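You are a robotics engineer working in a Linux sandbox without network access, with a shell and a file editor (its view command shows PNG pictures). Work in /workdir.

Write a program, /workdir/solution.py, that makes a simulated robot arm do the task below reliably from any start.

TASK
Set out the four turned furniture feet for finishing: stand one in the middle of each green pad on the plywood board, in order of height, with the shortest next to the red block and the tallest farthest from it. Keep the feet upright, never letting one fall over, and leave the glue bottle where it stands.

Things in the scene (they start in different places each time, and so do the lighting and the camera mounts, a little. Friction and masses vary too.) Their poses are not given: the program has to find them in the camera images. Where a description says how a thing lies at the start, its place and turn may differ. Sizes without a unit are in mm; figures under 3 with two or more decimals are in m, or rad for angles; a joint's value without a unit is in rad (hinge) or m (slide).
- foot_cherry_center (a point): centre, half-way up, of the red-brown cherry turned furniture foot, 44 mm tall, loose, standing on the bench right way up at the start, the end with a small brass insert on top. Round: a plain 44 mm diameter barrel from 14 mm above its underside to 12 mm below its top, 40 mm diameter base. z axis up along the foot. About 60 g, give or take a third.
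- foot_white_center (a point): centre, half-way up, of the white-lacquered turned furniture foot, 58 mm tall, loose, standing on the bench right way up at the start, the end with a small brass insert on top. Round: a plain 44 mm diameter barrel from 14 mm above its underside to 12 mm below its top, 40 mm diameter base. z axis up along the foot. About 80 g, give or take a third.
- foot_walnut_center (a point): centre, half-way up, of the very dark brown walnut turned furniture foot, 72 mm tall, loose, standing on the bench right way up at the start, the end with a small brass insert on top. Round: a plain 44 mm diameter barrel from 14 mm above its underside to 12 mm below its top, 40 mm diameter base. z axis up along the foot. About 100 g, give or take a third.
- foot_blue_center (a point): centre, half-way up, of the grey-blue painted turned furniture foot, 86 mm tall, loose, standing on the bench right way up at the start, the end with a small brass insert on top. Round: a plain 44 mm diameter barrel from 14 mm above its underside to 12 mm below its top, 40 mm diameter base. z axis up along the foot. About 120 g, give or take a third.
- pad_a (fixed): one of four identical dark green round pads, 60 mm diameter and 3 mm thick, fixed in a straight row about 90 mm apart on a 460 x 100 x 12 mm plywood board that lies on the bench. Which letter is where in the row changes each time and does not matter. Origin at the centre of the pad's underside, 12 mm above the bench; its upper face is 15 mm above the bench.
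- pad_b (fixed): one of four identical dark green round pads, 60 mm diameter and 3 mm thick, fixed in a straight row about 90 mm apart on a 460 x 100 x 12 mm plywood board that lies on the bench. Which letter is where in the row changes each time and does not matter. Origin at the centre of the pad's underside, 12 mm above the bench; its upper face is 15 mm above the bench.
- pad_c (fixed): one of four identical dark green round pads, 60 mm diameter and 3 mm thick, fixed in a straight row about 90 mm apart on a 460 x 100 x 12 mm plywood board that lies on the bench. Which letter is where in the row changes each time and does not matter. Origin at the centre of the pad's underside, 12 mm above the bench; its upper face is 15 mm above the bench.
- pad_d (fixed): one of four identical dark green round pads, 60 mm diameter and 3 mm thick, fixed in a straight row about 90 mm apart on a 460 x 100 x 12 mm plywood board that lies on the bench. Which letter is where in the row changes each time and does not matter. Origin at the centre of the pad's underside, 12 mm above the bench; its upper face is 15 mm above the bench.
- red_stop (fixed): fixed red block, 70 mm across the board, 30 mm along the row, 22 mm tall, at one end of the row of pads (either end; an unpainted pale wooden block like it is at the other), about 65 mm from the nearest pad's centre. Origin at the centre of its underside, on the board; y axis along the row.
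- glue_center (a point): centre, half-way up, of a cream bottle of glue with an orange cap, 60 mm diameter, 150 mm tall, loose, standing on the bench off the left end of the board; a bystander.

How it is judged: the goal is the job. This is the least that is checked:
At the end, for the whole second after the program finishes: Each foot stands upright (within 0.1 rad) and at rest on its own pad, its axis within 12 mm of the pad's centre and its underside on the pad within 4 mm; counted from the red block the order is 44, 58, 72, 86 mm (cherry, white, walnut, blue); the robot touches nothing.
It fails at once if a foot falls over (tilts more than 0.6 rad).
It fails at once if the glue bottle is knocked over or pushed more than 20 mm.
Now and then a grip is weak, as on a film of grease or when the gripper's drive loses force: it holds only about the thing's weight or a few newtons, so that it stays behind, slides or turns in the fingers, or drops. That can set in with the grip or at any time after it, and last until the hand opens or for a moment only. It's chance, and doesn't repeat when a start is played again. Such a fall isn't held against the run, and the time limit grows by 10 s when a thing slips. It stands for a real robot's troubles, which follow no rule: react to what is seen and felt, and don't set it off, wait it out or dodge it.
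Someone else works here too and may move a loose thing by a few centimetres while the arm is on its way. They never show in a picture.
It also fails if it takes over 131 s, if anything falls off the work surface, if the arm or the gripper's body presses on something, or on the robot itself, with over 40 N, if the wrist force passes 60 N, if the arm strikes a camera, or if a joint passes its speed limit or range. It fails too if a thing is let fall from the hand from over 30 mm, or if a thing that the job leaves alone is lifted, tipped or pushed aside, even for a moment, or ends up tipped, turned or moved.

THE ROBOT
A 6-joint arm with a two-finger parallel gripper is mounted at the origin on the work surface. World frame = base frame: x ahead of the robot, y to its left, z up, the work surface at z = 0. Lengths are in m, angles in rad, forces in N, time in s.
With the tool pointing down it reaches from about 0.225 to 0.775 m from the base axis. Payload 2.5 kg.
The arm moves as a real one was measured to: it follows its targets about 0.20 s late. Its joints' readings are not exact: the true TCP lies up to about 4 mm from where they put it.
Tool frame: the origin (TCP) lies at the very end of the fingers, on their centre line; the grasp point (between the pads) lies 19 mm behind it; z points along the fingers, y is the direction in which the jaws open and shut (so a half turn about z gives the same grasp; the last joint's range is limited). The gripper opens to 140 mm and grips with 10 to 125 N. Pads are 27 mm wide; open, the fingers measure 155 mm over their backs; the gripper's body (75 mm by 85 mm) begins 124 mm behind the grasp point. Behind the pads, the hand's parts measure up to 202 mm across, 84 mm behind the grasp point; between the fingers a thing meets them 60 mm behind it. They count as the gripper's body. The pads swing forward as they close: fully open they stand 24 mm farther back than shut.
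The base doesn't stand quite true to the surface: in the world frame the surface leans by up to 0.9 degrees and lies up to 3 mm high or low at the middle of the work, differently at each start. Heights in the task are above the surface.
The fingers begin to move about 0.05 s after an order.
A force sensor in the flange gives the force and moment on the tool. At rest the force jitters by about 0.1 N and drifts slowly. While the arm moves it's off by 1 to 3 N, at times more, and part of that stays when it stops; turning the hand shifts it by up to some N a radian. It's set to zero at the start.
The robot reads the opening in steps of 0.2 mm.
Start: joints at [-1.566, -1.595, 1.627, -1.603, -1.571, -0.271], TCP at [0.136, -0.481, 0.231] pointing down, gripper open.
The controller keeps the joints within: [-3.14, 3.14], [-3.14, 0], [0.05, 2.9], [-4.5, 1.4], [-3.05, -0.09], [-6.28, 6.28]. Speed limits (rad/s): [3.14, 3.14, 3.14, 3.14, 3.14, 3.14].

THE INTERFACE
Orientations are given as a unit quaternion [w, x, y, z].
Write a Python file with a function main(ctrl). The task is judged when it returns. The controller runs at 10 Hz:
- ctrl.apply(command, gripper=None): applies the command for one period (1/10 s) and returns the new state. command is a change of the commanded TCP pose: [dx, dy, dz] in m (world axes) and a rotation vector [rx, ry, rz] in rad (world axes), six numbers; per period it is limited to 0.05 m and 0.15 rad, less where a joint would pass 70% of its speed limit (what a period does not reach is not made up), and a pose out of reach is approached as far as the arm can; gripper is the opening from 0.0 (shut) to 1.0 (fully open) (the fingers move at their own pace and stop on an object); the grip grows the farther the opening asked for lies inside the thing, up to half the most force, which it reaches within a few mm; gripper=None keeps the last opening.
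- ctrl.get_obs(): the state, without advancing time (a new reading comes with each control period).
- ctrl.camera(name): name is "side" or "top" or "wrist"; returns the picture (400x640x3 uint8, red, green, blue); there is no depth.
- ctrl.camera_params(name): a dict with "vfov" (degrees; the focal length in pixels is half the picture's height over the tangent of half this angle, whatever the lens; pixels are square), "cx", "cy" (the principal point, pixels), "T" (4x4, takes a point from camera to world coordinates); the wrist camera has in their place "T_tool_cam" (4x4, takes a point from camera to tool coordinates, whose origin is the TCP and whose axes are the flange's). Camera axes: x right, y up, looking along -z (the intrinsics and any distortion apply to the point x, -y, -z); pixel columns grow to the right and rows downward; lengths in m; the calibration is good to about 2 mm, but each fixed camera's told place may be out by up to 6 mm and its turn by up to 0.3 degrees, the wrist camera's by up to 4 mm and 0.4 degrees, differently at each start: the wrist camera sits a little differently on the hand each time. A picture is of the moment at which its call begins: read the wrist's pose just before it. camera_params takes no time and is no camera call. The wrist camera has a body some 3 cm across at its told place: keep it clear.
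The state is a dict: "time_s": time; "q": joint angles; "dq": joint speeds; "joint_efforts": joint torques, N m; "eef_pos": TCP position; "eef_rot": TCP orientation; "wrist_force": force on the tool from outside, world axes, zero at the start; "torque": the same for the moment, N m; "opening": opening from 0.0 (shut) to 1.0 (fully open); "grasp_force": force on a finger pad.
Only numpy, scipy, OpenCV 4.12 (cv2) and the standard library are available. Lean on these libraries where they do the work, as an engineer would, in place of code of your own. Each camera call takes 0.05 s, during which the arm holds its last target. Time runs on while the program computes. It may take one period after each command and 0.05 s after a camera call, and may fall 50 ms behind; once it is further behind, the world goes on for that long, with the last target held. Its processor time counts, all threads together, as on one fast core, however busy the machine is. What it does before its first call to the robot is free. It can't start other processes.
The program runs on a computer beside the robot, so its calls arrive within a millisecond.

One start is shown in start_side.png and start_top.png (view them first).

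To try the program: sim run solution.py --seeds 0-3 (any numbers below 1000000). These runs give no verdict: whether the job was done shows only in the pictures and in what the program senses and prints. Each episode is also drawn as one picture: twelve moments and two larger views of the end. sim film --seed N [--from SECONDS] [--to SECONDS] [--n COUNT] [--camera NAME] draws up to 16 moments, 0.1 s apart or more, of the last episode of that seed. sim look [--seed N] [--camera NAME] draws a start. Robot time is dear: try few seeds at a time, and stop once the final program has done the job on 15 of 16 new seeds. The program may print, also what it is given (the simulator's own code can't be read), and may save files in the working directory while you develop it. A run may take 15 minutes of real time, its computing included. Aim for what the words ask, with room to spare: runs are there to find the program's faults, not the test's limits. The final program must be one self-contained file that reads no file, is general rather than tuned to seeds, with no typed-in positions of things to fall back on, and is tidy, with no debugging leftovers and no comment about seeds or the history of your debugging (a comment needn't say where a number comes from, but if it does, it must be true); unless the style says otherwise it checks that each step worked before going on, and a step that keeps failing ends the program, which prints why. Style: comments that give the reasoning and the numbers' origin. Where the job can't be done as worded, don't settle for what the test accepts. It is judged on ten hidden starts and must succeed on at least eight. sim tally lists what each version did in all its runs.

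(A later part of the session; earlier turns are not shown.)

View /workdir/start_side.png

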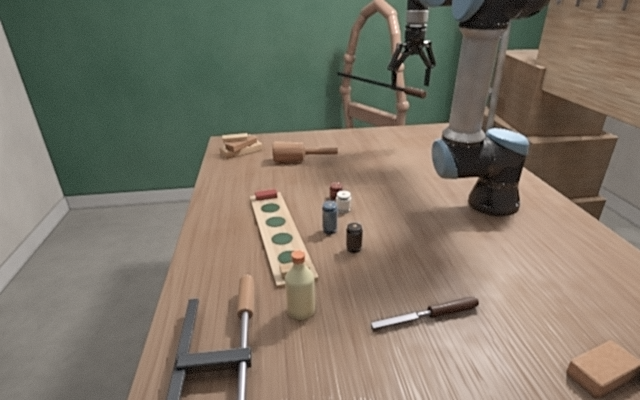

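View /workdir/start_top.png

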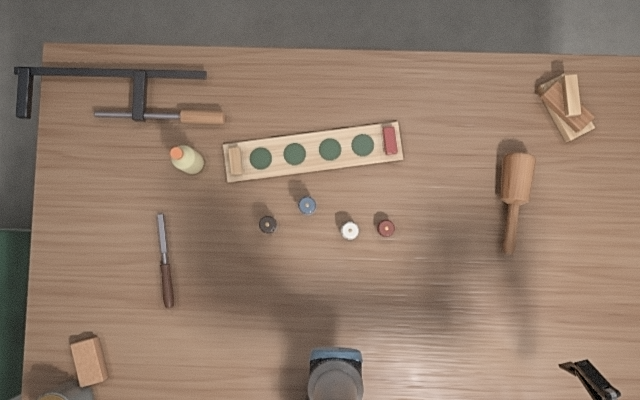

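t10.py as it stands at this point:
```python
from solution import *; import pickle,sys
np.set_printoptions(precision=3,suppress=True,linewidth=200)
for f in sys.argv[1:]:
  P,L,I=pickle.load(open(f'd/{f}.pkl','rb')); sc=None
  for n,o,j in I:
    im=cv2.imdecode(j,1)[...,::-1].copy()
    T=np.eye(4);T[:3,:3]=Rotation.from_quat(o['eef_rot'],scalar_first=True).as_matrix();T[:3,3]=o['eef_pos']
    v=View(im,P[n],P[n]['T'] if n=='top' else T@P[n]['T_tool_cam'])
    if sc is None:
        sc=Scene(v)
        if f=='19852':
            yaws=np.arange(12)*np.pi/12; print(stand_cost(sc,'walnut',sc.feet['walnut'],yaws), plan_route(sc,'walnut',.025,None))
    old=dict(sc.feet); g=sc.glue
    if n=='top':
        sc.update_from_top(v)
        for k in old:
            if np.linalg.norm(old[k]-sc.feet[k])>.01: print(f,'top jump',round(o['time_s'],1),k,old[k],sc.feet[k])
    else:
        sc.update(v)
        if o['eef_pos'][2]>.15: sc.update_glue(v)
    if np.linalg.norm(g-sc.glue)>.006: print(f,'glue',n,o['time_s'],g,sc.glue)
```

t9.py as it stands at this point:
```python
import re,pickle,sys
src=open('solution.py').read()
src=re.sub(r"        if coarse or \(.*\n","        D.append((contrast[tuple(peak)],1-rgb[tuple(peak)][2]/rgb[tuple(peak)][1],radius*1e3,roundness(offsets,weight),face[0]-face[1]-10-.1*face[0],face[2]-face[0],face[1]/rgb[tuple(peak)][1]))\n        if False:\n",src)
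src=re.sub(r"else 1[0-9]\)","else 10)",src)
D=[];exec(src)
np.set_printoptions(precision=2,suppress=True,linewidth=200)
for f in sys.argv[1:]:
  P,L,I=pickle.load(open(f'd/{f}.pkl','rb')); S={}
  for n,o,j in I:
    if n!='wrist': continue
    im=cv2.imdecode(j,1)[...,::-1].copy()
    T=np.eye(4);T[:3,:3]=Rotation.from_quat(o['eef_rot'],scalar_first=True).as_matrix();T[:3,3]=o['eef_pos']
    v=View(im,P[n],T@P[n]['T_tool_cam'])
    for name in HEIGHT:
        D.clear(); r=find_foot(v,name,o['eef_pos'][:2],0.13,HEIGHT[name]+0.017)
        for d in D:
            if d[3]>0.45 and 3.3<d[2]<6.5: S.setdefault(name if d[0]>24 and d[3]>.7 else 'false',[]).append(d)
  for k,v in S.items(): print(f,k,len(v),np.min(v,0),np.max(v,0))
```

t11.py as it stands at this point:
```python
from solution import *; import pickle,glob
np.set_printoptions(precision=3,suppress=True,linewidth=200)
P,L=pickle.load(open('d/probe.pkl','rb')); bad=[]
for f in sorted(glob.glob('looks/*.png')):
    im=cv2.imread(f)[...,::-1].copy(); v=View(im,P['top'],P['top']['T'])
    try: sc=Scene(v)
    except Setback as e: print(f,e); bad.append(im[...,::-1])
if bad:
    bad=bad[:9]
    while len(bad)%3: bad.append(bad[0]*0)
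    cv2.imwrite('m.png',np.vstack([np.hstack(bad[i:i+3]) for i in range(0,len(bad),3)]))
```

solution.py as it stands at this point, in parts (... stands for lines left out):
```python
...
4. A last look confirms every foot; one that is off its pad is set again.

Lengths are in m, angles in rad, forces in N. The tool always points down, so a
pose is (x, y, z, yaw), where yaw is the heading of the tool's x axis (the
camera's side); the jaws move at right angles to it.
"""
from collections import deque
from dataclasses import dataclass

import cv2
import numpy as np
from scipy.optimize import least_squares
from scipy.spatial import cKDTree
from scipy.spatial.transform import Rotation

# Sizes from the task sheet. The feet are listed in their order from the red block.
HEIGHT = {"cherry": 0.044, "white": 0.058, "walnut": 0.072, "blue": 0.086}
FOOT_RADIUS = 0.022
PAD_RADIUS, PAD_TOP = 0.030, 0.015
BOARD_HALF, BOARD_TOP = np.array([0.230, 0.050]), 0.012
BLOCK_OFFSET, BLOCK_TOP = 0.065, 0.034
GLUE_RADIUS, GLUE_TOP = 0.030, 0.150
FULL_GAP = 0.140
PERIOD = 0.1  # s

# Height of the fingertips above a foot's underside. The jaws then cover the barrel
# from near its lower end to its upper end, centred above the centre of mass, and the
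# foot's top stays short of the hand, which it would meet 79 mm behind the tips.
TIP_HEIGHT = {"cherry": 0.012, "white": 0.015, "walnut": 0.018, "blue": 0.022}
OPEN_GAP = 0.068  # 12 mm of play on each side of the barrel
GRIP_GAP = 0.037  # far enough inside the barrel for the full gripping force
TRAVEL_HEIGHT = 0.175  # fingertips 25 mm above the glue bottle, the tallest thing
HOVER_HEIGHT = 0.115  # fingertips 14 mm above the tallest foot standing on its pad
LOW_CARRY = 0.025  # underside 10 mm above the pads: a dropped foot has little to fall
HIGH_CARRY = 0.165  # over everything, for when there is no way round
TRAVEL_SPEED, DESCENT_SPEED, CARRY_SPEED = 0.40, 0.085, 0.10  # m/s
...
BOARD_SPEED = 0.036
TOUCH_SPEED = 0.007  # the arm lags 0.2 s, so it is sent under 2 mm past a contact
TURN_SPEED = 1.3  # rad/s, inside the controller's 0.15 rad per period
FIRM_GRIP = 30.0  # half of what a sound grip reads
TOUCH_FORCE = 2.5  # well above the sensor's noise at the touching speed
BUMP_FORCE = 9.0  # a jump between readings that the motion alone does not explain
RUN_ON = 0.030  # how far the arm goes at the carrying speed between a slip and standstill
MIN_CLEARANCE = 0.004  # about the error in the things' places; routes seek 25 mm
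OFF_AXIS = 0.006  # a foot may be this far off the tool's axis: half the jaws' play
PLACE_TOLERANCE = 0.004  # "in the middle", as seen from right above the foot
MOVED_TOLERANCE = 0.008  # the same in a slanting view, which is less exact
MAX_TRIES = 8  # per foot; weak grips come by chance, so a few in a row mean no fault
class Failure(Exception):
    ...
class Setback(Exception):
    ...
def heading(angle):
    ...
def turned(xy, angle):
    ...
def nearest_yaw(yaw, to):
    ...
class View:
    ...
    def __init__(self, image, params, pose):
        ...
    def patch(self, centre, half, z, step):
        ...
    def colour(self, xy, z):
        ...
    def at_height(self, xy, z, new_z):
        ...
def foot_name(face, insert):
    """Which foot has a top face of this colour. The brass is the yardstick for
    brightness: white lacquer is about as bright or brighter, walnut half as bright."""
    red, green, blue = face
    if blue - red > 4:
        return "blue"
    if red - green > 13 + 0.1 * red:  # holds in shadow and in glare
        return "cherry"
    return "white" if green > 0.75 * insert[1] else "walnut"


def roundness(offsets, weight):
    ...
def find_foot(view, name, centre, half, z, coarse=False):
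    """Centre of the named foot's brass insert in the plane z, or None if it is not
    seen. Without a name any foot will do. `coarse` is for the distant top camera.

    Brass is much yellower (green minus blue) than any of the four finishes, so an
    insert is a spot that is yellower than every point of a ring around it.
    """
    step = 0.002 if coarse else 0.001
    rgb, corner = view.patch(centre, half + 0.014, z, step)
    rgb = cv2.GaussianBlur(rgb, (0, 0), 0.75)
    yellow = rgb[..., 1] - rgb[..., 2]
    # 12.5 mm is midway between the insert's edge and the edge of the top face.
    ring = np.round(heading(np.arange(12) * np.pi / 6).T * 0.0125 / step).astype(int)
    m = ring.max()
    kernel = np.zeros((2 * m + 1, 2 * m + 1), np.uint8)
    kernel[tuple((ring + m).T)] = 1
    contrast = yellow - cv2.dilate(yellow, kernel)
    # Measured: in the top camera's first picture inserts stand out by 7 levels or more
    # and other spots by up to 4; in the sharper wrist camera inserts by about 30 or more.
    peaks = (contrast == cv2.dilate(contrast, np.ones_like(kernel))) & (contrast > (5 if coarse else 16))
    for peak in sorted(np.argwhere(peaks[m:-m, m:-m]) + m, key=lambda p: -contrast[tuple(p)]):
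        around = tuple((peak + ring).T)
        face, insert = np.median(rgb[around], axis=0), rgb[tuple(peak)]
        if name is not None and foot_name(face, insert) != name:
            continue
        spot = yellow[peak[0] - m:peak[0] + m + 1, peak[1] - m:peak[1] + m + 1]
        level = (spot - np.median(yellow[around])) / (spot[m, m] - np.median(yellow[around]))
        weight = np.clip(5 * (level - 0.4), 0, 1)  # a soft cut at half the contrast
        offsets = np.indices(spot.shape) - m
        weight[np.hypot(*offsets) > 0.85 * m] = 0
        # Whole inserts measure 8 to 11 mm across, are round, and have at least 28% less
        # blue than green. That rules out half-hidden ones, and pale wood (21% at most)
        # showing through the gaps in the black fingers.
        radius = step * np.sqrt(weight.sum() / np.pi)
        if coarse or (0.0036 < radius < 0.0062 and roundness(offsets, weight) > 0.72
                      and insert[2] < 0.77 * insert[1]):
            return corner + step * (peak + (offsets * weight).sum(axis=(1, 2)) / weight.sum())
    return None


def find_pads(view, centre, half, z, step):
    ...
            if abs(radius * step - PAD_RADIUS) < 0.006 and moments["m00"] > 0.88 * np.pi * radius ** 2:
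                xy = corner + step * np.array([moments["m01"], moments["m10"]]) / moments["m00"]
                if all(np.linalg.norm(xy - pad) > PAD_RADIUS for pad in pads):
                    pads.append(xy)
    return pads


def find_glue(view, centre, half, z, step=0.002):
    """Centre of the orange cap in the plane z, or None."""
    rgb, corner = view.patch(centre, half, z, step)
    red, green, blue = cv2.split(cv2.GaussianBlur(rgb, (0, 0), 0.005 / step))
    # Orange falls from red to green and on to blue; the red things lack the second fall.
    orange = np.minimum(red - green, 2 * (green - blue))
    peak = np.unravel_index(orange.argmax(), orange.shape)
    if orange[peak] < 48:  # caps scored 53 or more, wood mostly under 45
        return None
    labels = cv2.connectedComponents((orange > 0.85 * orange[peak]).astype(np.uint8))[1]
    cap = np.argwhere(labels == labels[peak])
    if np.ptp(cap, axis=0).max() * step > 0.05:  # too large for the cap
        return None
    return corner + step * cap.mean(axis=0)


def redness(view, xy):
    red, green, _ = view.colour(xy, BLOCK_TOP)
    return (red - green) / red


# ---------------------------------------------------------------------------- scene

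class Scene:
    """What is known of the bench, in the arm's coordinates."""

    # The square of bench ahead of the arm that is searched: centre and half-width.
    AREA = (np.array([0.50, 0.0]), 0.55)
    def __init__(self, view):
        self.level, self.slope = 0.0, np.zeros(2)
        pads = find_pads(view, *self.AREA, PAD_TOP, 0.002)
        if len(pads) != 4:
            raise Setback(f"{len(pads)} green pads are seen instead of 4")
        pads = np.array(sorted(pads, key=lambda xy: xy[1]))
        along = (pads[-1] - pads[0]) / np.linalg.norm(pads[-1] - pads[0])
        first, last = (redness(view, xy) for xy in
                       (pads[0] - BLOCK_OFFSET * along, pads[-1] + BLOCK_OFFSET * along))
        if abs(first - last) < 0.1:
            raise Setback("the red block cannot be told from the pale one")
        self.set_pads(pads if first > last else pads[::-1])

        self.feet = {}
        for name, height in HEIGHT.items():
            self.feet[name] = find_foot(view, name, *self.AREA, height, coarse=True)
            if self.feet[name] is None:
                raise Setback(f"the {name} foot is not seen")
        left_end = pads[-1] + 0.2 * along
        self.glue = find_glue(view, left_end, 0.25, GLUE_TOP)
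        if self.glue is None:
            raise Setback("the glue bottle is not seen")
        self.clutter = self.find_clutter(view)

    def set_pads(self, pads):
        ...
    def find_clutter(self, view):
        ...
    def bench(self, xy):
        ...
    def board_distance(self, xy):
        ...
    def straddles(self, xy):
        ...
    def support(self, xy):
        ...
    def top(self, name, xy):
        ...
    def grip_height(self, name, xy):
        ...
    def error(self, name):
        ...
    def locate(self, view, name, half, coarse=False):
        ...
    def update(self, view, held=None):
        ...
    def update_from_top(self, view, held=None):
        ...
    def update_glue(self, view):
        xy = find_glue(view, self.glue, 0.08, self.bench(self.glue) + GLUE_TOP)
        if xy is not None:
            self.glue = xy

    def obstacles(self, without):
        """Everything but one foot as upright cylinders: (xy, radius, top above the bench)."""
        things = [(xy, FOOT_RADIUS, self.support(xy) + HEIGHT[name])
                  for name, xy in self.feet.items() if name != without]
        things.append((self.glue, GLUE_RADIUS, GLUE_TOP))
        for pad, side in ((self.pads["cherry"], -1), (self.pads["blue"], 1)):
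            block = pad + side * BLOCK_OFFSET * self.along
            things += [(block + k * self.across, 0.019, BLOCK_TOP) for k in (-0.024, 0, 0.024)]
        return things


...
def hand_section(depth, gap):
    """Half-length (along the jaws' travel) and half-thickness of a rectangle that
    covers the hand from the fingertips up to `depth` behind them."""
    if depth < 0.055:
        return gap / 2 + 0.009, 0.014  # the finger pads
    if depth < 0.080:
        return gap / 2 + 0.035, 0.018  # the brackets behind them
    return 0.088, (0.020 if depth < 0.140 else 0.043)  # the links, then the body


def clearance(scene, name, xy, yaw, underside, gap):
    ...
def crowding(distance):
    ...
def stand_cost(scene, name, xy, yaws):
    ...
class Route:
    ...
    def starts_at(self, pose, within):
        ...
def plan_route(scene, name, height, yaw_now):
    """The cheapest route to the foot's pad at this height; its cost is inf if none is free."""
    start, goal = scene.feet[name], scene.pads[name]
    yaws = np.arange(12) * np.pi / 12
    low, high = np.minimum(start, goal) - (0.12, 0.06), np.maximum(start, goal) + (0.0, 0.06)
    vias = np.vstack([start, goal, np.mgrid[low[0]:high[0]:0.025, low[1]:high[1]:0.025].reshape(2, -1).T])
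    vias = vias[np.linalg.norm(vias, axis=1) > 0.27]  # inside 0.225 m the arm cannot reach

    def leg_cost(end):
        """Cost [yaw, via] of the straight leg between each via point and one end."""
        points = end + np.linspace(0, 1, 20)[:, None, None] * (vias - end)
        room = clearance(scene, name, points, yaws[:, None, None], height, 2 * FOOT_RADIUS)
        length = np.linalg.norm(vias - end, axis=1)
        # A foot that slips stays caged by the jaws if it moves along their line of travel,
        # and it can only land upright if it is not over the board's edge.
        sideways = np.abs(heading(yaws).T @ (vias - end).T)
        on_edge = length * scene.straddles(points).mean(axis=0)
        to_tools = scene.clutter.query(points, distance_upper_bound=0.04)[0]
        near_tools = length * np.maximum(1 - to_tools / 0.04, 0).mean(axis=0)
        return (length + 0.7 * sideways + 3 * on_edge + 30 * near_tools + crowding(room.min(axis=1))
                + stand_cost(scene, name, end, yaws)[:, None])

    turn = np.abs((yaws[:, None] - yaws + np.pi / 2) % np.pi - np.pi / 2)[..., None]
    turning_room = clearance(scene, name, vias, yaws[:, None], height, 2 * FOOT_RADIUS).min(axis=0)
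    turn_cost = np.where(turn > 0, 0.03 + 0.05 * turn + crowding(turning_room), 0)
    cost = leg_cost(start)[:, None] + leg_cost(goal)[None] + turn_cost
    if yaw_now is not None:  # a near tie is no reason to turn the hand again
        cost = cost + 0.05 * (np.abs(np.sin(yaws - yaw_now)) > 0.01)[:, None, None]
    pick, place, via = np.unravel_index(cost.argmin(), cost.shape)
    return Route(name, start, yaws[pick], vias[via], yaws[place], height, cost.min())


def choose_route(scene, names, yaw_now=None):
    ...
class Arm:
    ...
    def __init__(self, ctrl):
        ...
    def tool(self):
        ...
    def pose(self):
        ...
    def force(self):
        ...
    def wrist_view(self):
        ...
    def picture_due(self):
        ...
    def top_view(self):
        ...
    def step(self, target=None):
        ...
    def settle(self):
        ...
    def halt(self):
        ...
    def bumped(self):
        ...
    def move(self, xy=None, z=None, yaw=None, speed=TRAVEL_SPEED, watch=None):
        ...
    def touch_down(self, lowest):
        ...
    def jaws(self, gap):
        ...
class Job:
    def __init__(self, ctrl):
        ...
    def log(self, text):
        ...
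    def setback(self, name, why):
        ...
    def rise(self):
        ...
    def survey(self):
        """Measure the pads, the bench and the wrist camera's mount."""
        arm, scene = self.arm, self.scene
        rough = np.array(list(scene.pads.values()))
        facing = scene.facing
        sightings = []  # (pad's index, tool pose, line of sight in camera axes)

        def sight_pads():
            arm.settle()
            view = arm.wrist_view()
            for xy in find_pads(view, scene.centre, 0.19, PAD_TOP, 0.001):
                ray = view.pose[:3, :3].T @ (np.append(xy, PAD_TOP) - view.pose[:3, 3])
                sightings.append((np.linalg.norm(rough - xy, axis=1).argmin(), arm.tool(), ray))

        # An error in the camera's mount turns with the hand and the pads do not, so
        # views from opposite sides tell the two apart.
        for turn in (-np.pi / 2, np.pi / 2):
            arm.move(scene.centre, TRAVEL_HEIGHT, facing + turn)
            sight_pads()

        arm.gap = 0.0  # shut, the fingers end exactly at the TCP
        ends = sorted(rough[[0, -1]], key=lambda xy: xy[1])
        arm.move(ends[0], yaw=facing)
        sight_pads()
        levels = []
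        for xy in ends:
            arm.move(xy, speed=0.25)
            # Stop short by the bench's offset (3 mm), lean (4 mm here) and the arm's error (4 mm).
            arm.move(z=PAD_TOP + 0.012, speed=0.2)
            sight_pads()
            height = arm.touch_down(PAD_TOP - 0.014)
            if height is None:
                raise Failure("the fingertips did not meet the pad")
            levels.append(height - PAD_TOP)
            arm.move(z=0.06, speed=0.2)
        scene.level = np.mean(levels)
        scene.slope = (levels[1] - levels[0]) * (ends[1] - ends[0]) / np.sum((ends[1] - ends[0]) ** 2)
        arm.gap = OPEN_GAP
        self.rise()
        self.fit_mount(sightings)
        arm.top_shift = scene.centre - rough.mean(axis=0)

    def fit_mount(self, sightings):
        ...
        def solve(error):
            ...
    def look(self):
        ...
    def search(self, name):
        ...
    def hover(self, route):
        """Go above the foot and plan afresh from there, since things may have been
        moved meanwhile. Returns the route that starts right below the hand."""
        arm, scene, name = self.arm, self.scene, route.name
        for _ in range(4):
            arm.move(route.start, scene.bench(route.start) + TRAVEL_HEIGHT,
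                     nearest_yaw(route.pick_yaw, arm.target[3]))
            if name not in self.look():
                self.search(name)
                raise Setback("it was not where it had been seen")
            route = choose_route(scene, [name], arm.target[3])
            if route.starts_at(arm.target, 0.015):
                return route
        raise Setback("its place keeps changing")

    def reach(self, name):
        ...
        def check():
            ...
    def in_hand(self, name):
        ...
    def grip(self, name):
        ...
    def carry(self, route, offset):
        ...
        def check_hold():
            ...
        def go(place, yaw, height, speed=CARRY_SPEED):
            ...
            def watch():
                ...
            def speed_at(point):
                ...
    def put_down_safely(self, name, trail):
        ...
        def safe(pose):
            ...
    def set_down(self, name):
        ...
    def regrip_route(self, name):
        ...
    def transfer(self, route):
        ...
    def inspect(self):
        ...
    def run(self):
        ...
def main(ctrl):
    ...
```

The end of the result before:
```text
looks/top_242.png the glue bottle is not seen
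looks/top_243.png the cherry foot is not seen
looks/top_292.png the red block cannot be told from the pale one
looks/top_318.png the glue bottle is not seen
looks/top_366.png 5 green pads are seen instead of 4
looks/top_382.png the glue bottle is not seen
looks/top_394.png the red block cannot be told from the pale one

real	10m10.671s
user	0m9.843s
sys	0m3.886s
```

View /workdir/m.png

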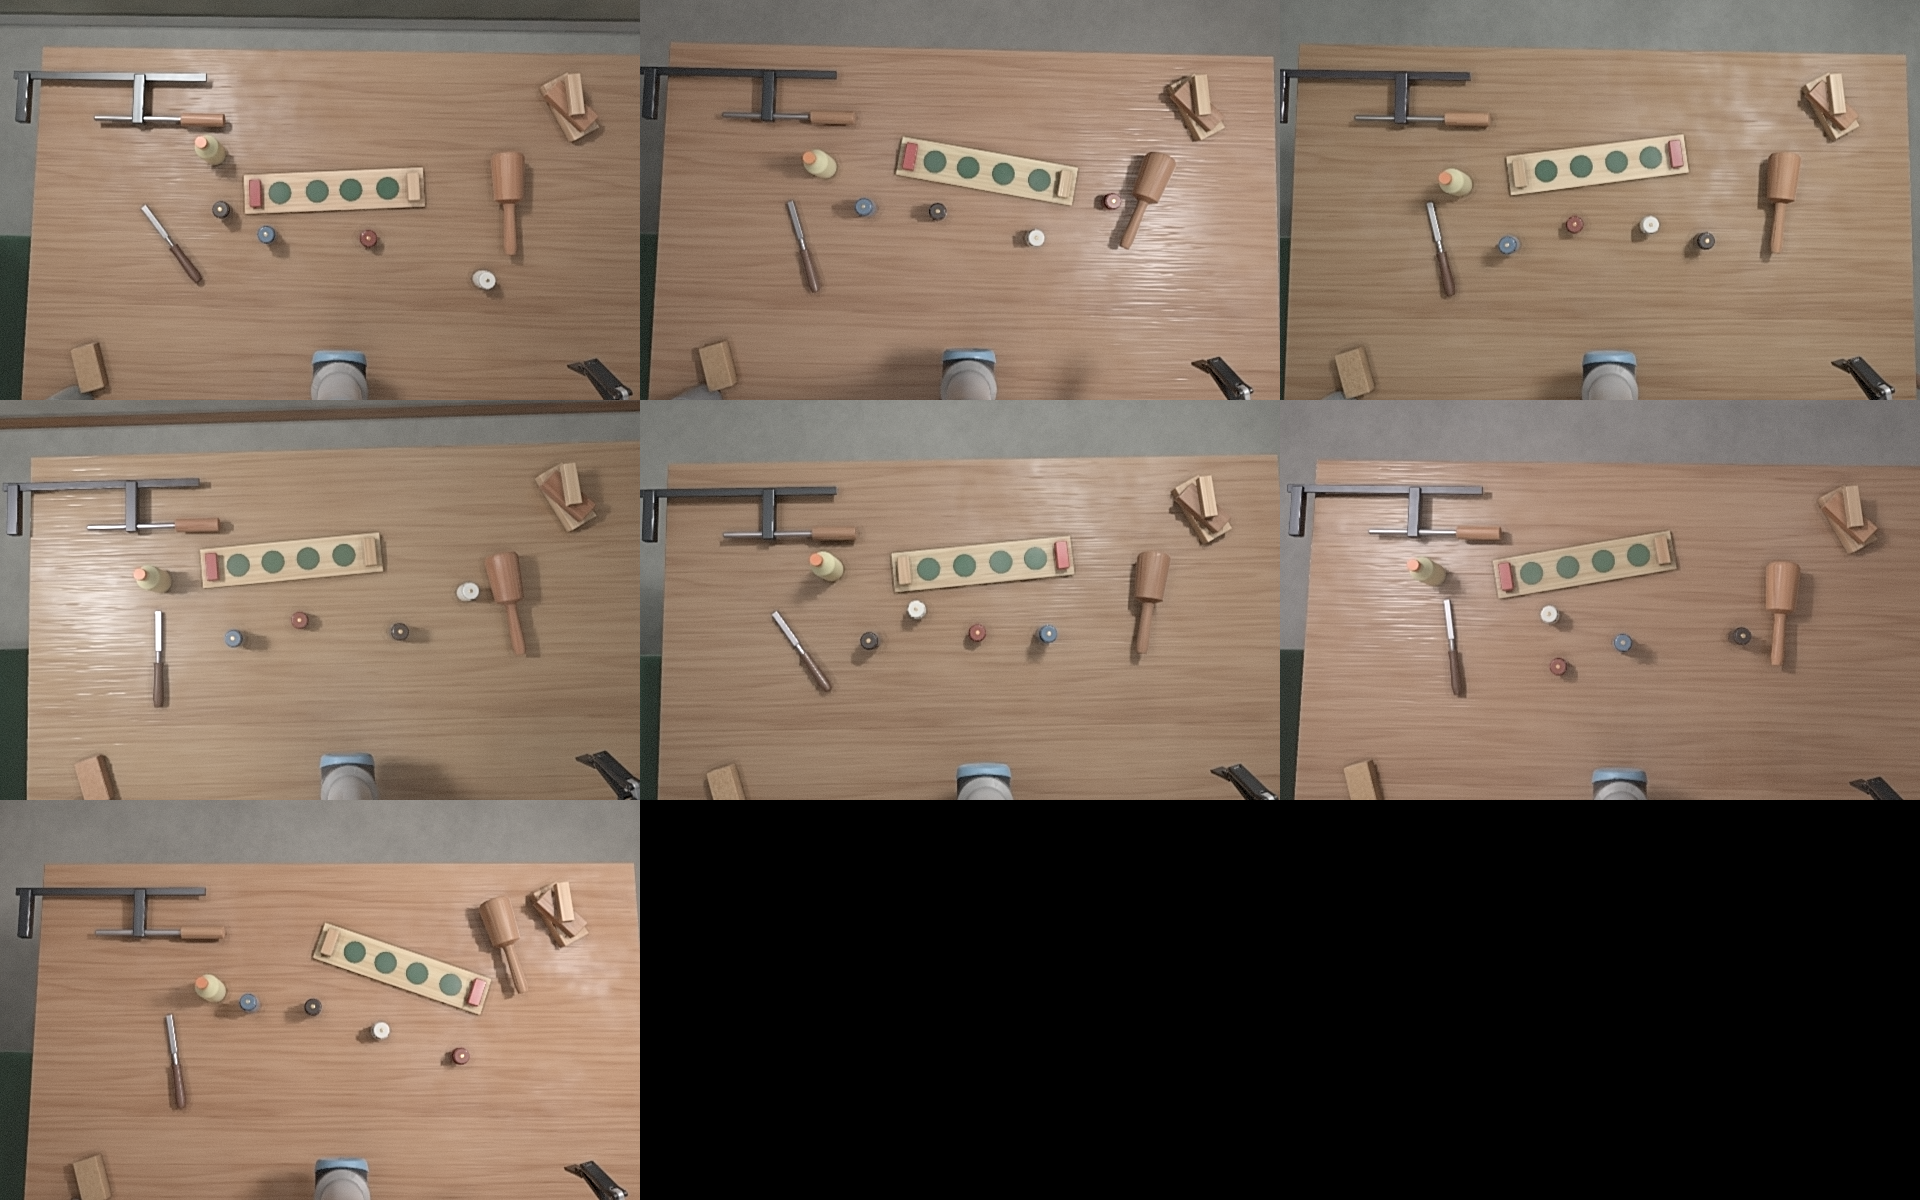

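```bash
cd /workdir; cat > t12.py <<'E'
from solution import *; import pickle,glob,vis
np.set_printoptions(precision=3,suppress=True,linewidth=200)
P,L=pickle.load(open('d/probe.pkl','rb')); R=[];G=[];B=[]
for f in sorted(glob.glob('looks/*.png')):
    im=cv2.imread(f)[...,::-1].copy(); v=View(im,P['top'],P['top']['T'])
    o=vis.inserts(vis.View(im,P['top'],P['top']['T']),(0.5,0),0.55,0.065,0.002)
    F=[a[2] for a in o[:4]]
    b=max(F,key=lambda c:c[2]-c[0]); F=[c for c in F if c is not b]; ch=max(F,key=lambda c:c[0]-c[1]); F=[c for c in F if c is not ch]; F.sort(key=lambda c:c[1])
    R.append([o[3][0],o[4][0] if len(o)>4 else 0,b[2]-b[0],ch[0]-ch[1],max(c[0]-c[1] for c in F),F[0][1],F[1][1]])
    if '243' in f: print(o[:5])
    pads=find_pads(v,*Scene.AREA,PAD_TOP,.002)
    if len(pads)!=4: print(f,pads); continue
    pads=np.array(sorted(pads,key=lambda p:p[1])); al=(pads[-1]-pads[0])/np.linalg.norm(pads[-1]-pads[0])
    x=[v.colour(q,BLOCK_TOP)@[1,-3,2] for q in (pads[0]-.065*al,pads[-1]+.065*al)]; B.append(sorted(x))
    rgb,c=v.patch(pads[-1]+.2*al,.25,.15,.002); r,g,b=cv2.split(cv2.GaussianBlur(rgb,(0,0),2.5))
    orange=np.minimum(r-g,2*(g-b)); cream=(g-b)-np.abs(r-g)
    near=cv2.dilate(cream,cv2.getStructuringElement(cv2.MORPH_ELLIPSE,(31,31)))
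    sc=orange+near; i=np.unravel_index(sc.argmax(),sc.shape); m=sc.max(); 
    o2=np.where(near>20,orange,0); j=np.unravel_index(o2.argmax(),o2.shape); m2=o2.max()
    cv2.circle(sc,i[::-1],25,0,-1); cv2.circle(o2,j[::-1],20,0,-1);cv2.circle(cream,i[::-1],50,0,-1)
    G.append([m,sc.max(),m-sc.max(),orange[i],near[i],m2,o2.max(),cream.max(),np.hypot(*np.subtract(i,j))])
for A in (R,B,G): print(np.min(A,0),np.max(A,0),sep='\n')
print(np.sort(np.array(R)[:,0])[:6],np.sort(np.array(R)[:,1])[-6:], np.min(np.array(R)[:,0]-np.array(R)[:,1]))
E
python3 t12.py
```

```text
[(np.float32(20.767578), array([0.552, 0.262]), array([111.158, 126.033, 141.118], dtype=float32), array([169.605, 168.041, 161.345], dtype=float32)), (np.float32(17.918045), array([0.54 , 0.082]), array([92.226, 85.698, 82.679], dtype=float32), array([195.907, 179.734, 158.133], dtype=float32)), (np.float32(12.941406), array([ 0.474, -0.158]), array([224.41 , 221.302, 216.527], dtype=float32), array([213.174, 201.491, 182.568], dtype=float32)), (np.float32(7.9706573), array([ 0.562, -0.344]), array([189.493, 157.308, 152.282], dtype=float32), array([244.38 , 231.658, 216.117], dtype=float32))]
looks/top_366.png [array([ 0.677, -0.167]), array([ 0.669, -0.079]), array([0.661, 0.015]), array([0.653, 0.106]), array([ 0.485, -0.194])]
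[  6.376   0.     12.319  32.184   5.109  61.223 166.552]
[ 15.838   3.718  39.614  57.925  16.114 159.863 248.82 ]
[-48.56  39.6 ]
[-18.8  105.04]
[64.141 44.404 10.4   45.826 15.867  0.     0.    17.338  0.   ]
[108.378  70.86   47.566  77.322  32.964  77.576  43.867  30.623 202.549]
[6.376 6.735 7.069 7.082 7.261 7.263] [3.495 3.508 3.554 3.615 3.638 3.718] 4.667045593261719
```

```bash
cd /workdir; python3 - <<'E'
s=open('solution.py').read()
def rep(a,b):
    global s
    assert s.count(a)==1,a
    s=s.replace(a,b)
rep("if red - green > 13 + 0.1 * red:  # holds in shadow and in glare","if red - green > min(13 + 0.1 * red, 24):  # shadow shrinks the difference, glare hardly")
a=s.index("def find_glue("); b=s.index("# ---------------------------------------------------------------------------- scene")
s=s[:a]+'''def find_row(view, centre, half):
    """The four pads from right to left. The blue foot can pass for a pad, so of all the
    discs those four are taken that lie most nearly in an evenly spaced row."""
    def unevenness(row):
        return np.abs(np.diff(row, 2, axis=0)).max()

    discs = sorted(find_pads(view, centre, half, PAD_TOP, 0.002), key=lambda xy: xy[1])
    row = min((np.array(four) for four in combinations(discs, 4)), key=unevenness, default=None)
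    if row is None or unevenness(row) > 0.04:
        raise Setback("no row of four green pads is seen")
    return row


def find_glue(view, centre, half, z, step=0.002):
    """The likeliest place of the orange cap in the plane z (None if there is none), and
    whether it is unmistakable."""
    rgb, corner = view.patch(centre, half, z, step)
    red, green, blue = cv2.split(cv2.GaussianBlur(rgb, (0, 0), 0.005 / step))
    # Orange falls from red to green and on to blue; the red things lack the second fall.
    orange = np.minimum(red - green, 2 * (green - blue))
    # Glare can pale the cap to the colour of wood, but only the cap has cream around it.
    cream = (green - blue) - np.abs(red - green)
    within_30mm = cv2.getStructuringElement(cv2.MORPH_ELLIPSE, (int(0.06 / step) + 1,) * 2)
    score = orange + cv2.dilate(cream, within_30mm)
    peak = np.unravel_index(score.argmax(), score.shape)
    if score[peak] < 55:  # the palest cap measured scored 64
        return None, False
    labels = cv2.connectedComponents((orange > 0.85 * orange[peak]).astype(np.uint8))[1]
    blob = np.argwhere(labels == labels[peak])
    if np.ptp(blob, axis=0).max() * step > 0.05:  # larger than the cap: it runs into wood
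        return corner + step * np.array(peak), False
    return corner + step * blob.mean(axis=0), orange[peak] > 48


def redness(view, xy):
    """Measured: 39 or more on the red block, -18 or less on the pale one. It is made of
    differences between the colours, which white glare changes little."""
    red, green, blue = view.colour(xy, BLOCK_TOP)
    return (red - green) - 2 * (green - blue)


'''+s[b:]
rep('''        pads = find_pads(view, *self.AREA, PAD_TOP, 0.002)
        if len(pads) != 4:
            raise Setback(f"{len(pads)} green pads are seen instead of 4")
        pads = np.array(sorted(pads, key=lambda xy: xy[1]))
''','''        pads = find_row(view, *self.AREA)
''')
rep("abs(first - last) < 0.1","abs(first - last) < 25")
rep('''        left_end = pads[-1] + 0.2 * along
        self.glue = find_glue(view, left_end, 0.25, GLUE_TOP)''','''        off_left_end = pads[-1] + 0.2 * along
        self.glue, _ = find_glue(view, off_left_end, 0.25, GLUE_TOP)''')
rep('''        xy = find_glue(view, self.glue, 0.08, self.bench(self.glue) + GLUE_TOP)
        if xy is not None:''','''        xy, sure = find_glue(view, self.glue, 0.08, self.bench(self.glue) + GLUE_TOP)
        if sure:  # the cap may well be hidden, so a guess is not enough''')
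rep("from dataclasses import dataclass\n","from dataclasses import dataclass\nfrom itertools import combinations\n")
rep('''                ray = view.pose[:3, :3].T @ (np.append(xy, PAD_TOP) - view.pose[:3, 3])
                sightings.append((np.linalg.norm(rough - xy, axis=1).argmin(), arm.tool(), ray))
''','''                distances = np.linalg.norm(rough - xy, axis=1)
                if distances.min() < PAD_RADIUS:
                    ray = view.pose[:3, :3].T @ (np.append(xy, PAD_TOP) - view.pose[:3, 3])
                    sightings.append((distances.argmin(), arm.tool(), ray))
''')
rep('''            # Stop short by the bench's offset (3 mm), lean (4 mm here) and the arm's error (4 mm).
            arm.move(z=PAD_TOP + 0.012, speed=0.2)''','''            # Stop short by the bench's offset (3 mm), its lean (4 mm here) and the arm's
            # error (4 mm), and by 5 mm more, as the touch comes 3 mm early on average.
            arm.move(z=PAD_TOP + 0.016, speed=0.2)''')
rep("arm.gap = 0.0  # shut, the fingers end exactly at the TCP","arm.gap = 0.0  # shut, both fingertips land on the pad")
open('solution.py','w').write(s)
E
cat > t13.py <<'E'
from solution import *; import pickle,glob
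np.set_printoptions(precision=3,suppress=True,linewidth=200)
P,L=pickle.load(open('d/probe.pkl','rb')); T=[]; C=[];U=[]
for f in sorted(glob.glob('looks/*.png')):
    im=cv2.imread(f)[...,::-1].copy(); v=View(im,P['top'],P['top']['T'])
    try: sc=Scene(v)
    except Setback as e: print(f,e); continue
    U.append(np.abs(np.diff(np.array(list(sc.pads.values())),2,axis=0)).max())
    T.append(np.vstack([v.patch(q,.03,z,.002)[0] for q,z in [(sc.glue,.15),(sc.pads['cherry']-.065*sc.along,.034)]+[(sc.feet[k],HEIGHT[k]) for k in HEIGHT]]))
    names=list(HEIGHT)
    while names:
        try: r=choose_route(sc,names)
        except Setback as e: print(f,e); break
        names.remove(r.name); sc.feet[r.name]=sc.pads[r.name]; C.append(r.cost)
        if r.height>.1 or r.cost>2.5: print(f,r.name,r.height,r.cost)
print(len(T),max(U))
while len(T)%50: T.append(T[0]*0)
cv2.imwrite('m.png',np.vstack([np.hstack(T[i:i+50]) for i in range(0,len(T),50)])[...,::-1].astype(np.uint8))
E
python3 t13.py;python3 t10.py s5 25963 22383 48412 27624 67988 19852 00626 | grep glue
```

View /workdir/m.png

```text
looks/top_276.png cherry 0.025 3.244179657675158
looks/top_300.png cherry 0.025 3.3614482112286006
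looks/top_371.png cherry 0.025 3.595391741326753
249 0.01840878726761047
27624 glue wrist 17.3083 [0.619 0.413] [0.617 0.419]
27624 glue top 19.1583 [0.617 0.419] [0.619 0.413]
```

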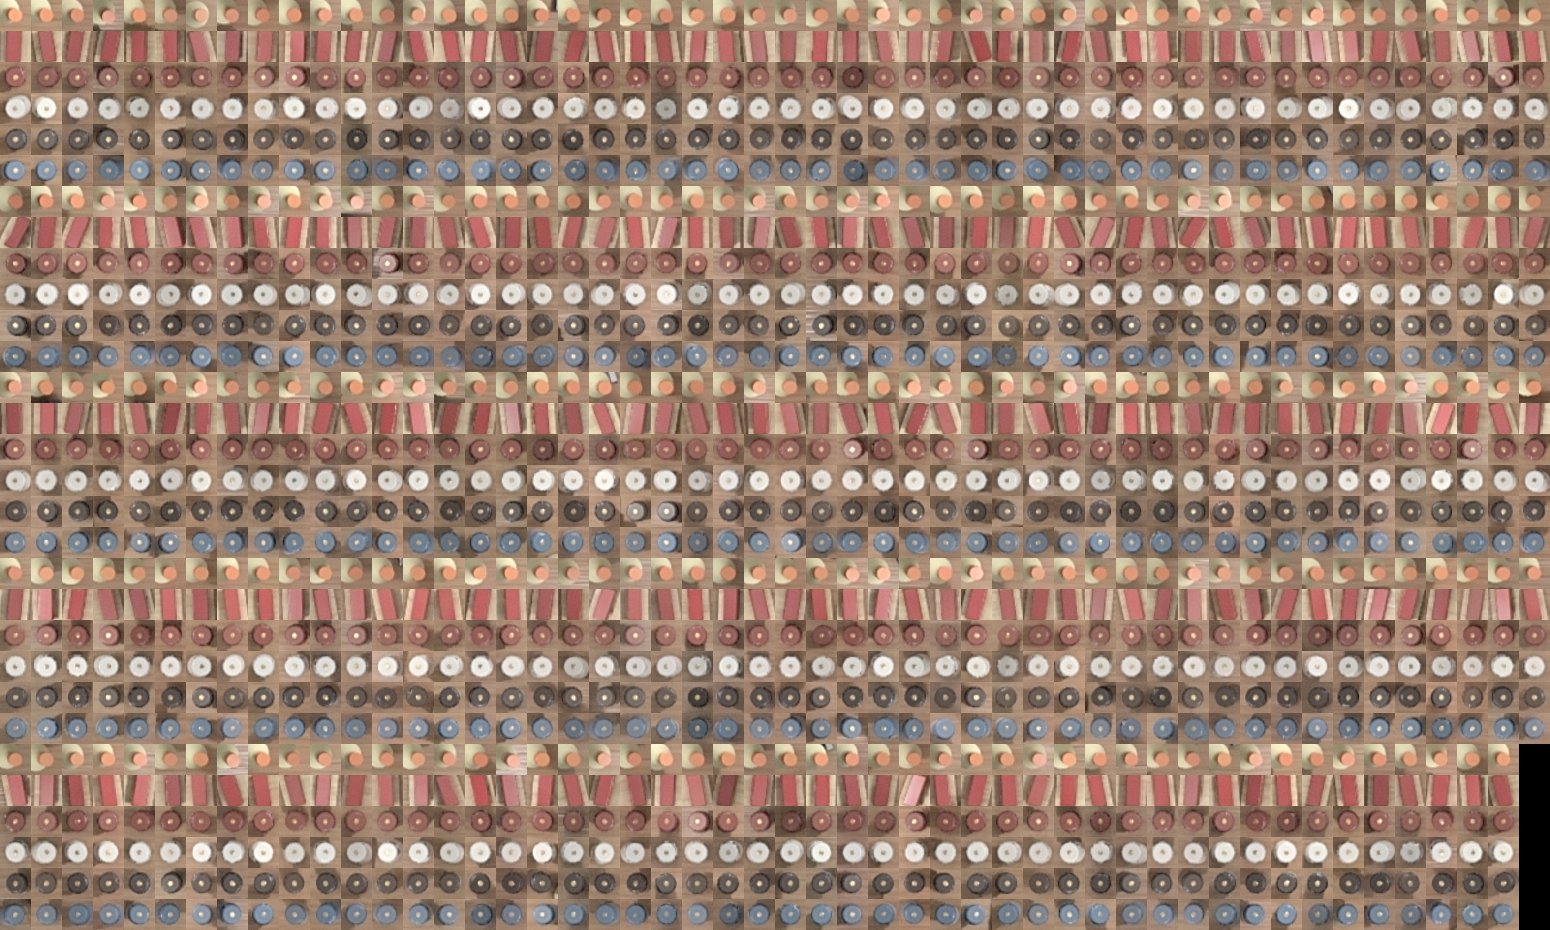

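```bash
cd /workdir; python3 t9.py 27624 67988 19852 00626 | grep -v false | cut -c1-75; python3 - <<'E'
s=open('solution.py').read()
def rep(a,b):
    global s
    assert s.count(a)==1,a
    s=s.replace(a,b)
rep("stand out by 7 levels","stand out by 6 levels")
a=s.index("        # Whole inserts measure"); b=s.index("            return corner + step * (peak")
s=s[:a]+'''        # Whole inserts are round and measure 8 to 11 mm across; half-hidden ones mislead.
        radius = step * np.sqrt(weight.sum() / np.pi)
        whole = 0.0036 < radius < 0.0062 and roundness(offsets, weight) > 0.72
        # Pale wood seen through a gap in the black fingers can look much the same, but has
        # about a fifth less blue than green, and brass a third less. Glare could bleach
        # the brass, so this is not asked where the place already tells what it is.
        brassy = name is None or insert[2] < 0.77 * insert[1]
        if coarse or (whole and brassy):
'''+s[b:]
rep('''seen. Without a name any foot will do. `coarse` is for the distant top camera.''','''seen. Without a name any foot will do, for use where only one can be. `coarse` is
    for the distant top camera.''')
open('solution.py','w').write(s)
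E
cat solution.py rec.txt > dev.py; sim run dev.py --seeds 105,243,276,371
```

```text
seed 105: ran (98.32 s, 0.68 s of it while the program computed)
  peaks (forces smoothed over 0.04 s; joint_speed as a share of its limit): {'wrist_N': 18.27, 'joint_speed': 0.47}; upsets: ['foot_cherry was moved 29 mm at 13.1 s']
  printed:
      18.0 s  surveyed: 14 sightings agree to 0.2 mm, bench at +4.9 mm
      33.2 s  white: placed
      39.3 s  walnut: no firm, centred grip (gap 43 mm, 28 N)
      53.3 s  walnut: placed
      72.5 s  cherry: placed
      94.3 s  blue: placed
      96.4 s  done; distances from the pads' middles: cherry 1.1 mm, white 0.7 mm, walnut 1.2 mm, blue 1.1 mm
    rec 13547
seed 243: ran (106.58 s, 0.63 s of it while the program computed)
  peaks (forces smoothed over 0.04 s; joint_speed as a share of its limit): {'wrist_N': 13.81, 'joint_speed': 0.47}
  printed:
      18.5 s  surveyed: 14 sightings agree to 0.2 mm, bench at +3.0 mm
      34.0 s  walnut: placed
      50.5 s  white: placed
      69.8 s  blue: placed
      83.0 s  cherry: the grip weakened or it slipped
     102.6 s  cherry: placed
     104.7 s  done; distances from the pads' middles: cherry 1.4 mm, white 0.9 mm, walnut 0.9 mm, blue 0.7 mm
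    rec 76482
seed 276: ran (74.31 s, 0.36 s of it while the program computed)
  peaks (forces smoothed over 0.04 s; joint_speed as a share of its limit): {'wrist_N': 16.03, 'joint_speed': 0.49}; upsets: ['foot_cherry was moved 28 mm at 14.4 s']
  printed:
      19.2 s  surveyed: 14 sightings agree to 0.1 mm, bench at +0.5 mm
      34.9 s  walnut: placed
      52.6 s  blue: placed
      72.7 s  white: placed
    Stopped: there is no room for the fingers at either end of the way (cherry)
    rec 55003
seed 371: ran (99.07 s, 0.57 s of it while the program computed)
  peaks (forces smoothed over 0.04 s; joint_speed as a share of its limit): {'wrist_N': 11.88, 'joint_speed': 0.49}
  printed:
      18.6 s  surveyed: 14 sightings agree to 0.2 mm, bench at +3.8 mm
      24.9 s  walnut: no firm, centred grip (gap 43 mm, 19 N)
      35.8 s  walnut: placed
      50.6 s  white: placed
      67.8 s  blue: placed
      94.8 s  cherry: placed
      97.2 s  done; distances from the pads' middles: cherry 2.1 mm, white 0.9 mm, walnut 1.0 mm, blue 1.4 mm
    rec 96822
seed 105 drawn, picture: /workdir/pics/film_31_105.png
seed 243 drawn, picture: /workdir/pics/film_31_243.png
seed 276 drawn, picture: /workdir/pics/film_31_276.png
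seed 371 drawn, picture: /workdir/pics/film_31_371.png
4 run
Traceback (most recent call last):
  File "/workdir/t9.py", line 5, in <module>
    D=[];exec(src)
         ~~~~^^^^^
  File "<string>", line 173
    and insert[2] < 0.77 * insert[1]):
                                    ^
SyntaxError: unmatched ')'
```

View /workdir/pics/film_31_276.png

```bash
cd /workdir; python3 t9.py 67988 00626 76482 96822| grep -v false | cut -c1-75; cat > t14.py <<'E'
from solution import *; import pickle,sys
np.set_printoptions(precision=3,suppress=True,linewidth=200)
P,L,I=pickle.load(open(f'd/{sys.argv[1]}.pkl','rb'))
tops=[View(cv2.imdecode(j,1)[...,::-1].copy(),P[n],P[n]['T']) for n,o,j in I if n=='top']
sc=Scene(tops[0]); print(sc.feet,sc.glue); sc.update_from_top(tops[1]); sc.update_from_top(tops[2]); print(sc.feet,sc.glue,np.linalg.norm(sc.feet['cherry']-sc.glue))
yaws=np.arange(12)*np.pi/12
print(clearance(sc,'cherry',sc.feet['cherry'],yaws,0,OPEN_GAP),sc.board_distance(sc.feet['cherry']))
cv2.imwrite('m.png',cv2.resize(tops[1].image[100:300,100:420,::-1],None,fx=4,fy=4))
E
python3 t14.py 55003
```

View /workdir/m.png

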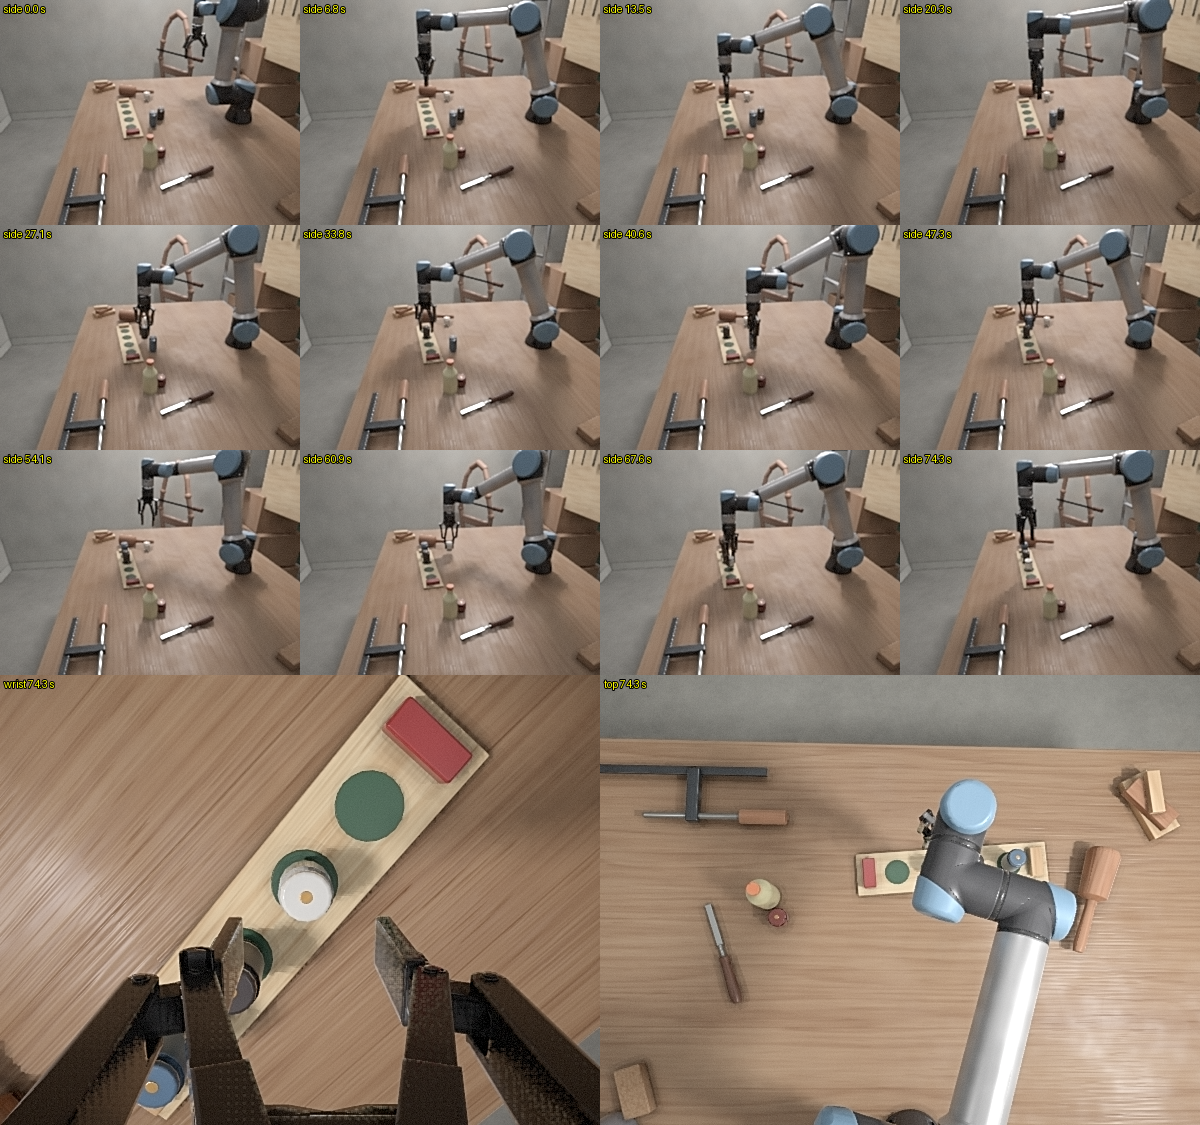

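```text
67988 walnut 72 [ 45.18   0.3    4.35   0.87 -22.14  -4.99   0.45] [ 78.43 
67988 blue 46 [ 74.57   0.25   4.42   0.87 -44.38  25.98   0.66] [ 98.41   
67988 white 62 [ 51.43   0.24   4.1    0.84 -34.07  -6.21   0.9 ] [ 77.87  
67988 cherry 56 [ 39.44   0.33   4.24   0.85  17.32 -72.29   0.47] [ 77.12 
00626 white 71 [ 37.4    0.25   4.13   0.75 -32.7   -3.36   0.81] [ 78.37  
00626 walnut 96 [ 43.28   0.27   4.33   0.9  -25.56  -5.96   0.43] [ 80.69 
00626 blue 120 [ 32.46   0.27   4.45   0.74 -46.23  25.82   0.62] [ 99.75  
00626 cherry 92 [ 40.07   0.31   4.34   0.85  19.89 -63.42   0.4 ] [ 77.87 
76482 walnut 142 [ 30.22   0.26   3.81   0.75 -26.09 -28.12   0.38] [81.48 
76482 white 117 [ 36.2    0.24   4.09   0.81 -31.86  -5.33   0.77] [ 76.15 
76482 blue 100 [ 36.96   0.3    4.59   0.85 -46.28  18.72   0.64] [ 97.23  
76482 cherry 89 [ 24.16   0.34   4.23   0.85   8.99 -65.47   0.48] [ 60.35 
96822 blue 63 [ 35.23   0.34   4.46   0.78 -44.44  18.82   0.65] [ 81.37   
96822 walnut 120 [ 35.55   0.33   3.63   0.76 -16.86 -18.38   0.46] [69.53 
96822 white 82 [ 40.74   0.27   4.18   0.87 -30.52  -6.97   0.86] [ 78.55  
96822 cherry 121 [ 38.66   0.32   4.53   0.84  14.85 -61.43   0.51] [ 71.46
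{'cherry': array([0.506, 0.285]), 'white': array([ 0.492, -0.334]), 'walnut': array([ 0.446, -0.053]), 'blue': array([0.502, 0.017])} [0.563 0.343]
{'cherry': array([0.511, 0.313]), 'white': array([ 0.492, -0.334]), 'walnut': array([ 0.446, -0.053]), 'blue': array([0.502, 0.017])} [0.563 0.343] 0.06035496105155996
[-0.021 -0.015 -0.013 -0.015 -0.021 -0.03  -0.03  -0.03  -0.03  -0.03  -0.03  -0.03 ] 0.19319626519585528
```

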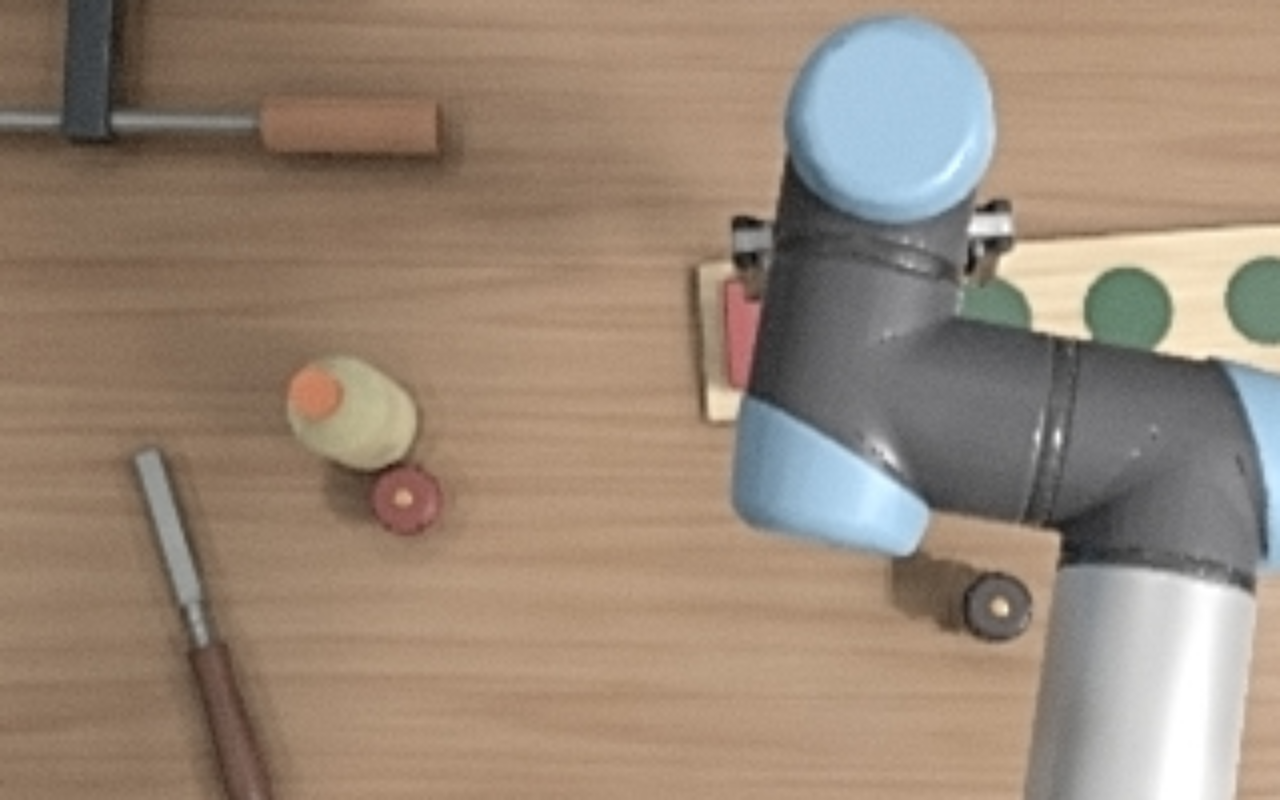

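```bash
cd /workdir; python3 - <<'E'
s=open('solution.py').read()
def rep(a,b):
    global s
    assert s.count(a)==1,a
    s=s.replace(a,b)
rep('''FULL_GAP = 0.140
PERIOD = 0.1  # s
''','''FULL_GAP = 0.140
PERIOD = 0.1  # s
# Estimated from the pictures: the bottle has narrowed to its cap by this height.
GLUE_SHOULDER, CAP_RADIUS = 0.130, 0.016
''')
rep('''        things.append((self.glue, GLUE_RADIUS, GLUE_TOP))
''','''        things += [(self.glue, GLUE_RADIUS, GLUE_SHOULDER), (self.glue, CAP_RADIUS, GLUE_TOP)]
''')
rep('"cherry": 0.012, "white": 0.015','"cherry": 0.014, "white": 0.015')
rep('''# foot's top stays short of the hand, which it would meet 79 mm behind the tips.
''','''# foot's top stays short of the hand, which it would meet 79 mm behind the tips. From
# 14 mm up, the gripper's body, 143 mm behind the tips, also clears the glue bottle.
''')
rep("depth < 0.140 else","depth < 0.143 else")
rep('''    covers the hand from the fingertips up to `depth` behind them."""''','''    covers the hand from the fingertips up to `depth` behind them. The pads and the body
    follow the task sheet; the linkage between them is an estimate for these openings."""''')
rep('''            arm.move(route.start, scene.bench(route.start) + TRAVEL_HEIGHT,
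                     nearest_yaw(route.pick_yaw, arm.target[3]))
''','''            yaw, to_glue = nearest_yaw(route.pick_yaw, arm.target[3]), scene.glue - route.start
            if np.linalg.norm(to_glue) < 0.09 and heading(yaw) @ to_glue > 0:
                yaw -= np.copysign(np.pi, yaw)  # the bottle would hide the foot from the camera
            arm.move(route.start, scene.bench(route.start) + TRAVEL_HEIGHT, yaw)
''')
rep('''    yaws = np.arange(12) * np.pi / 12
    low, high''','''    yaws = np.arange(12) * np.pi / 12
    # Via points lie between and beside the two ends, or up to 12 cm nearer the robot.
    low, high''')
rep('''        """Cost [yaw, via] of the straight leg between each via point and one end."""''','''        """Cost [yaw, via] of the straight leg between each via point and one end. The
        weights are judged, as metres of detour worth making to avoid each risk."""''')
open('solution.py','w').write(s)
E
cat > t15.py <<'E'
from solution import *; import pickle,glob
P,L=pickle.load(open('d/probe.pkl','rb')); n=0
for f in sorted(glob.glob('looks/*.png')):
    im=cv2.imread(f)[...,::-1].copy(); sc=Scene(View(im,P['top'],P['top']['T'])); f0=dict(sc.feet)
    for nm in HEIGHT:
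      sc.feet=dict(f0); p=f0[nm]
      for c,r,t in sc.obstacles(nm)[:4]:
        d=np.linalg.norm(c-p); mv=d-r-.022-.004
        if mv>.035: continue
        sc.feet=dict(f0); q=p+(c-p)/d*mv
        if sc.board_distance(q)<.024: continue
        sc.feet[nm]=q; names=list(HEIGHT); n+=1
        while names:
            try: rt=choose_route(sc,names)
            except Setback as e: print(f,nm,r,e); break
            names.remove(rt.name); sc.feet[rt.name]=sc.pads[rt.name]
            if rt.height>.1: print(f,nm,r,rt.name,'high')
print(n)
E
python3 t15.py; cat solution.py rec.txt > dev.py; sim run dev.py --seeds 276
```

```text
64
seed 276: ran (99.09 s, 0.34 s of it while the program computed)
  peaks (forces smoothed over 0.04 s; joint_speed as a share of its limit): {'wrist_N': 16.04, 'joint_speed': 0.49}; upsets: ['foot_cherry was moved 28 mm at 14.3 s']
  printed:
      19.2 s  surveyed: 14 sightings agree to 0.1 mm, bench at +0.5 mm
      34.9 s  walnut: placed
      52.6 s  blue: placed
      72.5 s  white: placed
      95.1 s  cherry: placed
      97.4 s  done; distances from the pads' middles: cherry 0.8 mm, white 0.7 mm, walnut 1.5 mm, blue 1.3 mm
    rec 55003
seed 276 drawn, picture: /workdir/pics/film_32_276.png
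1 run
```

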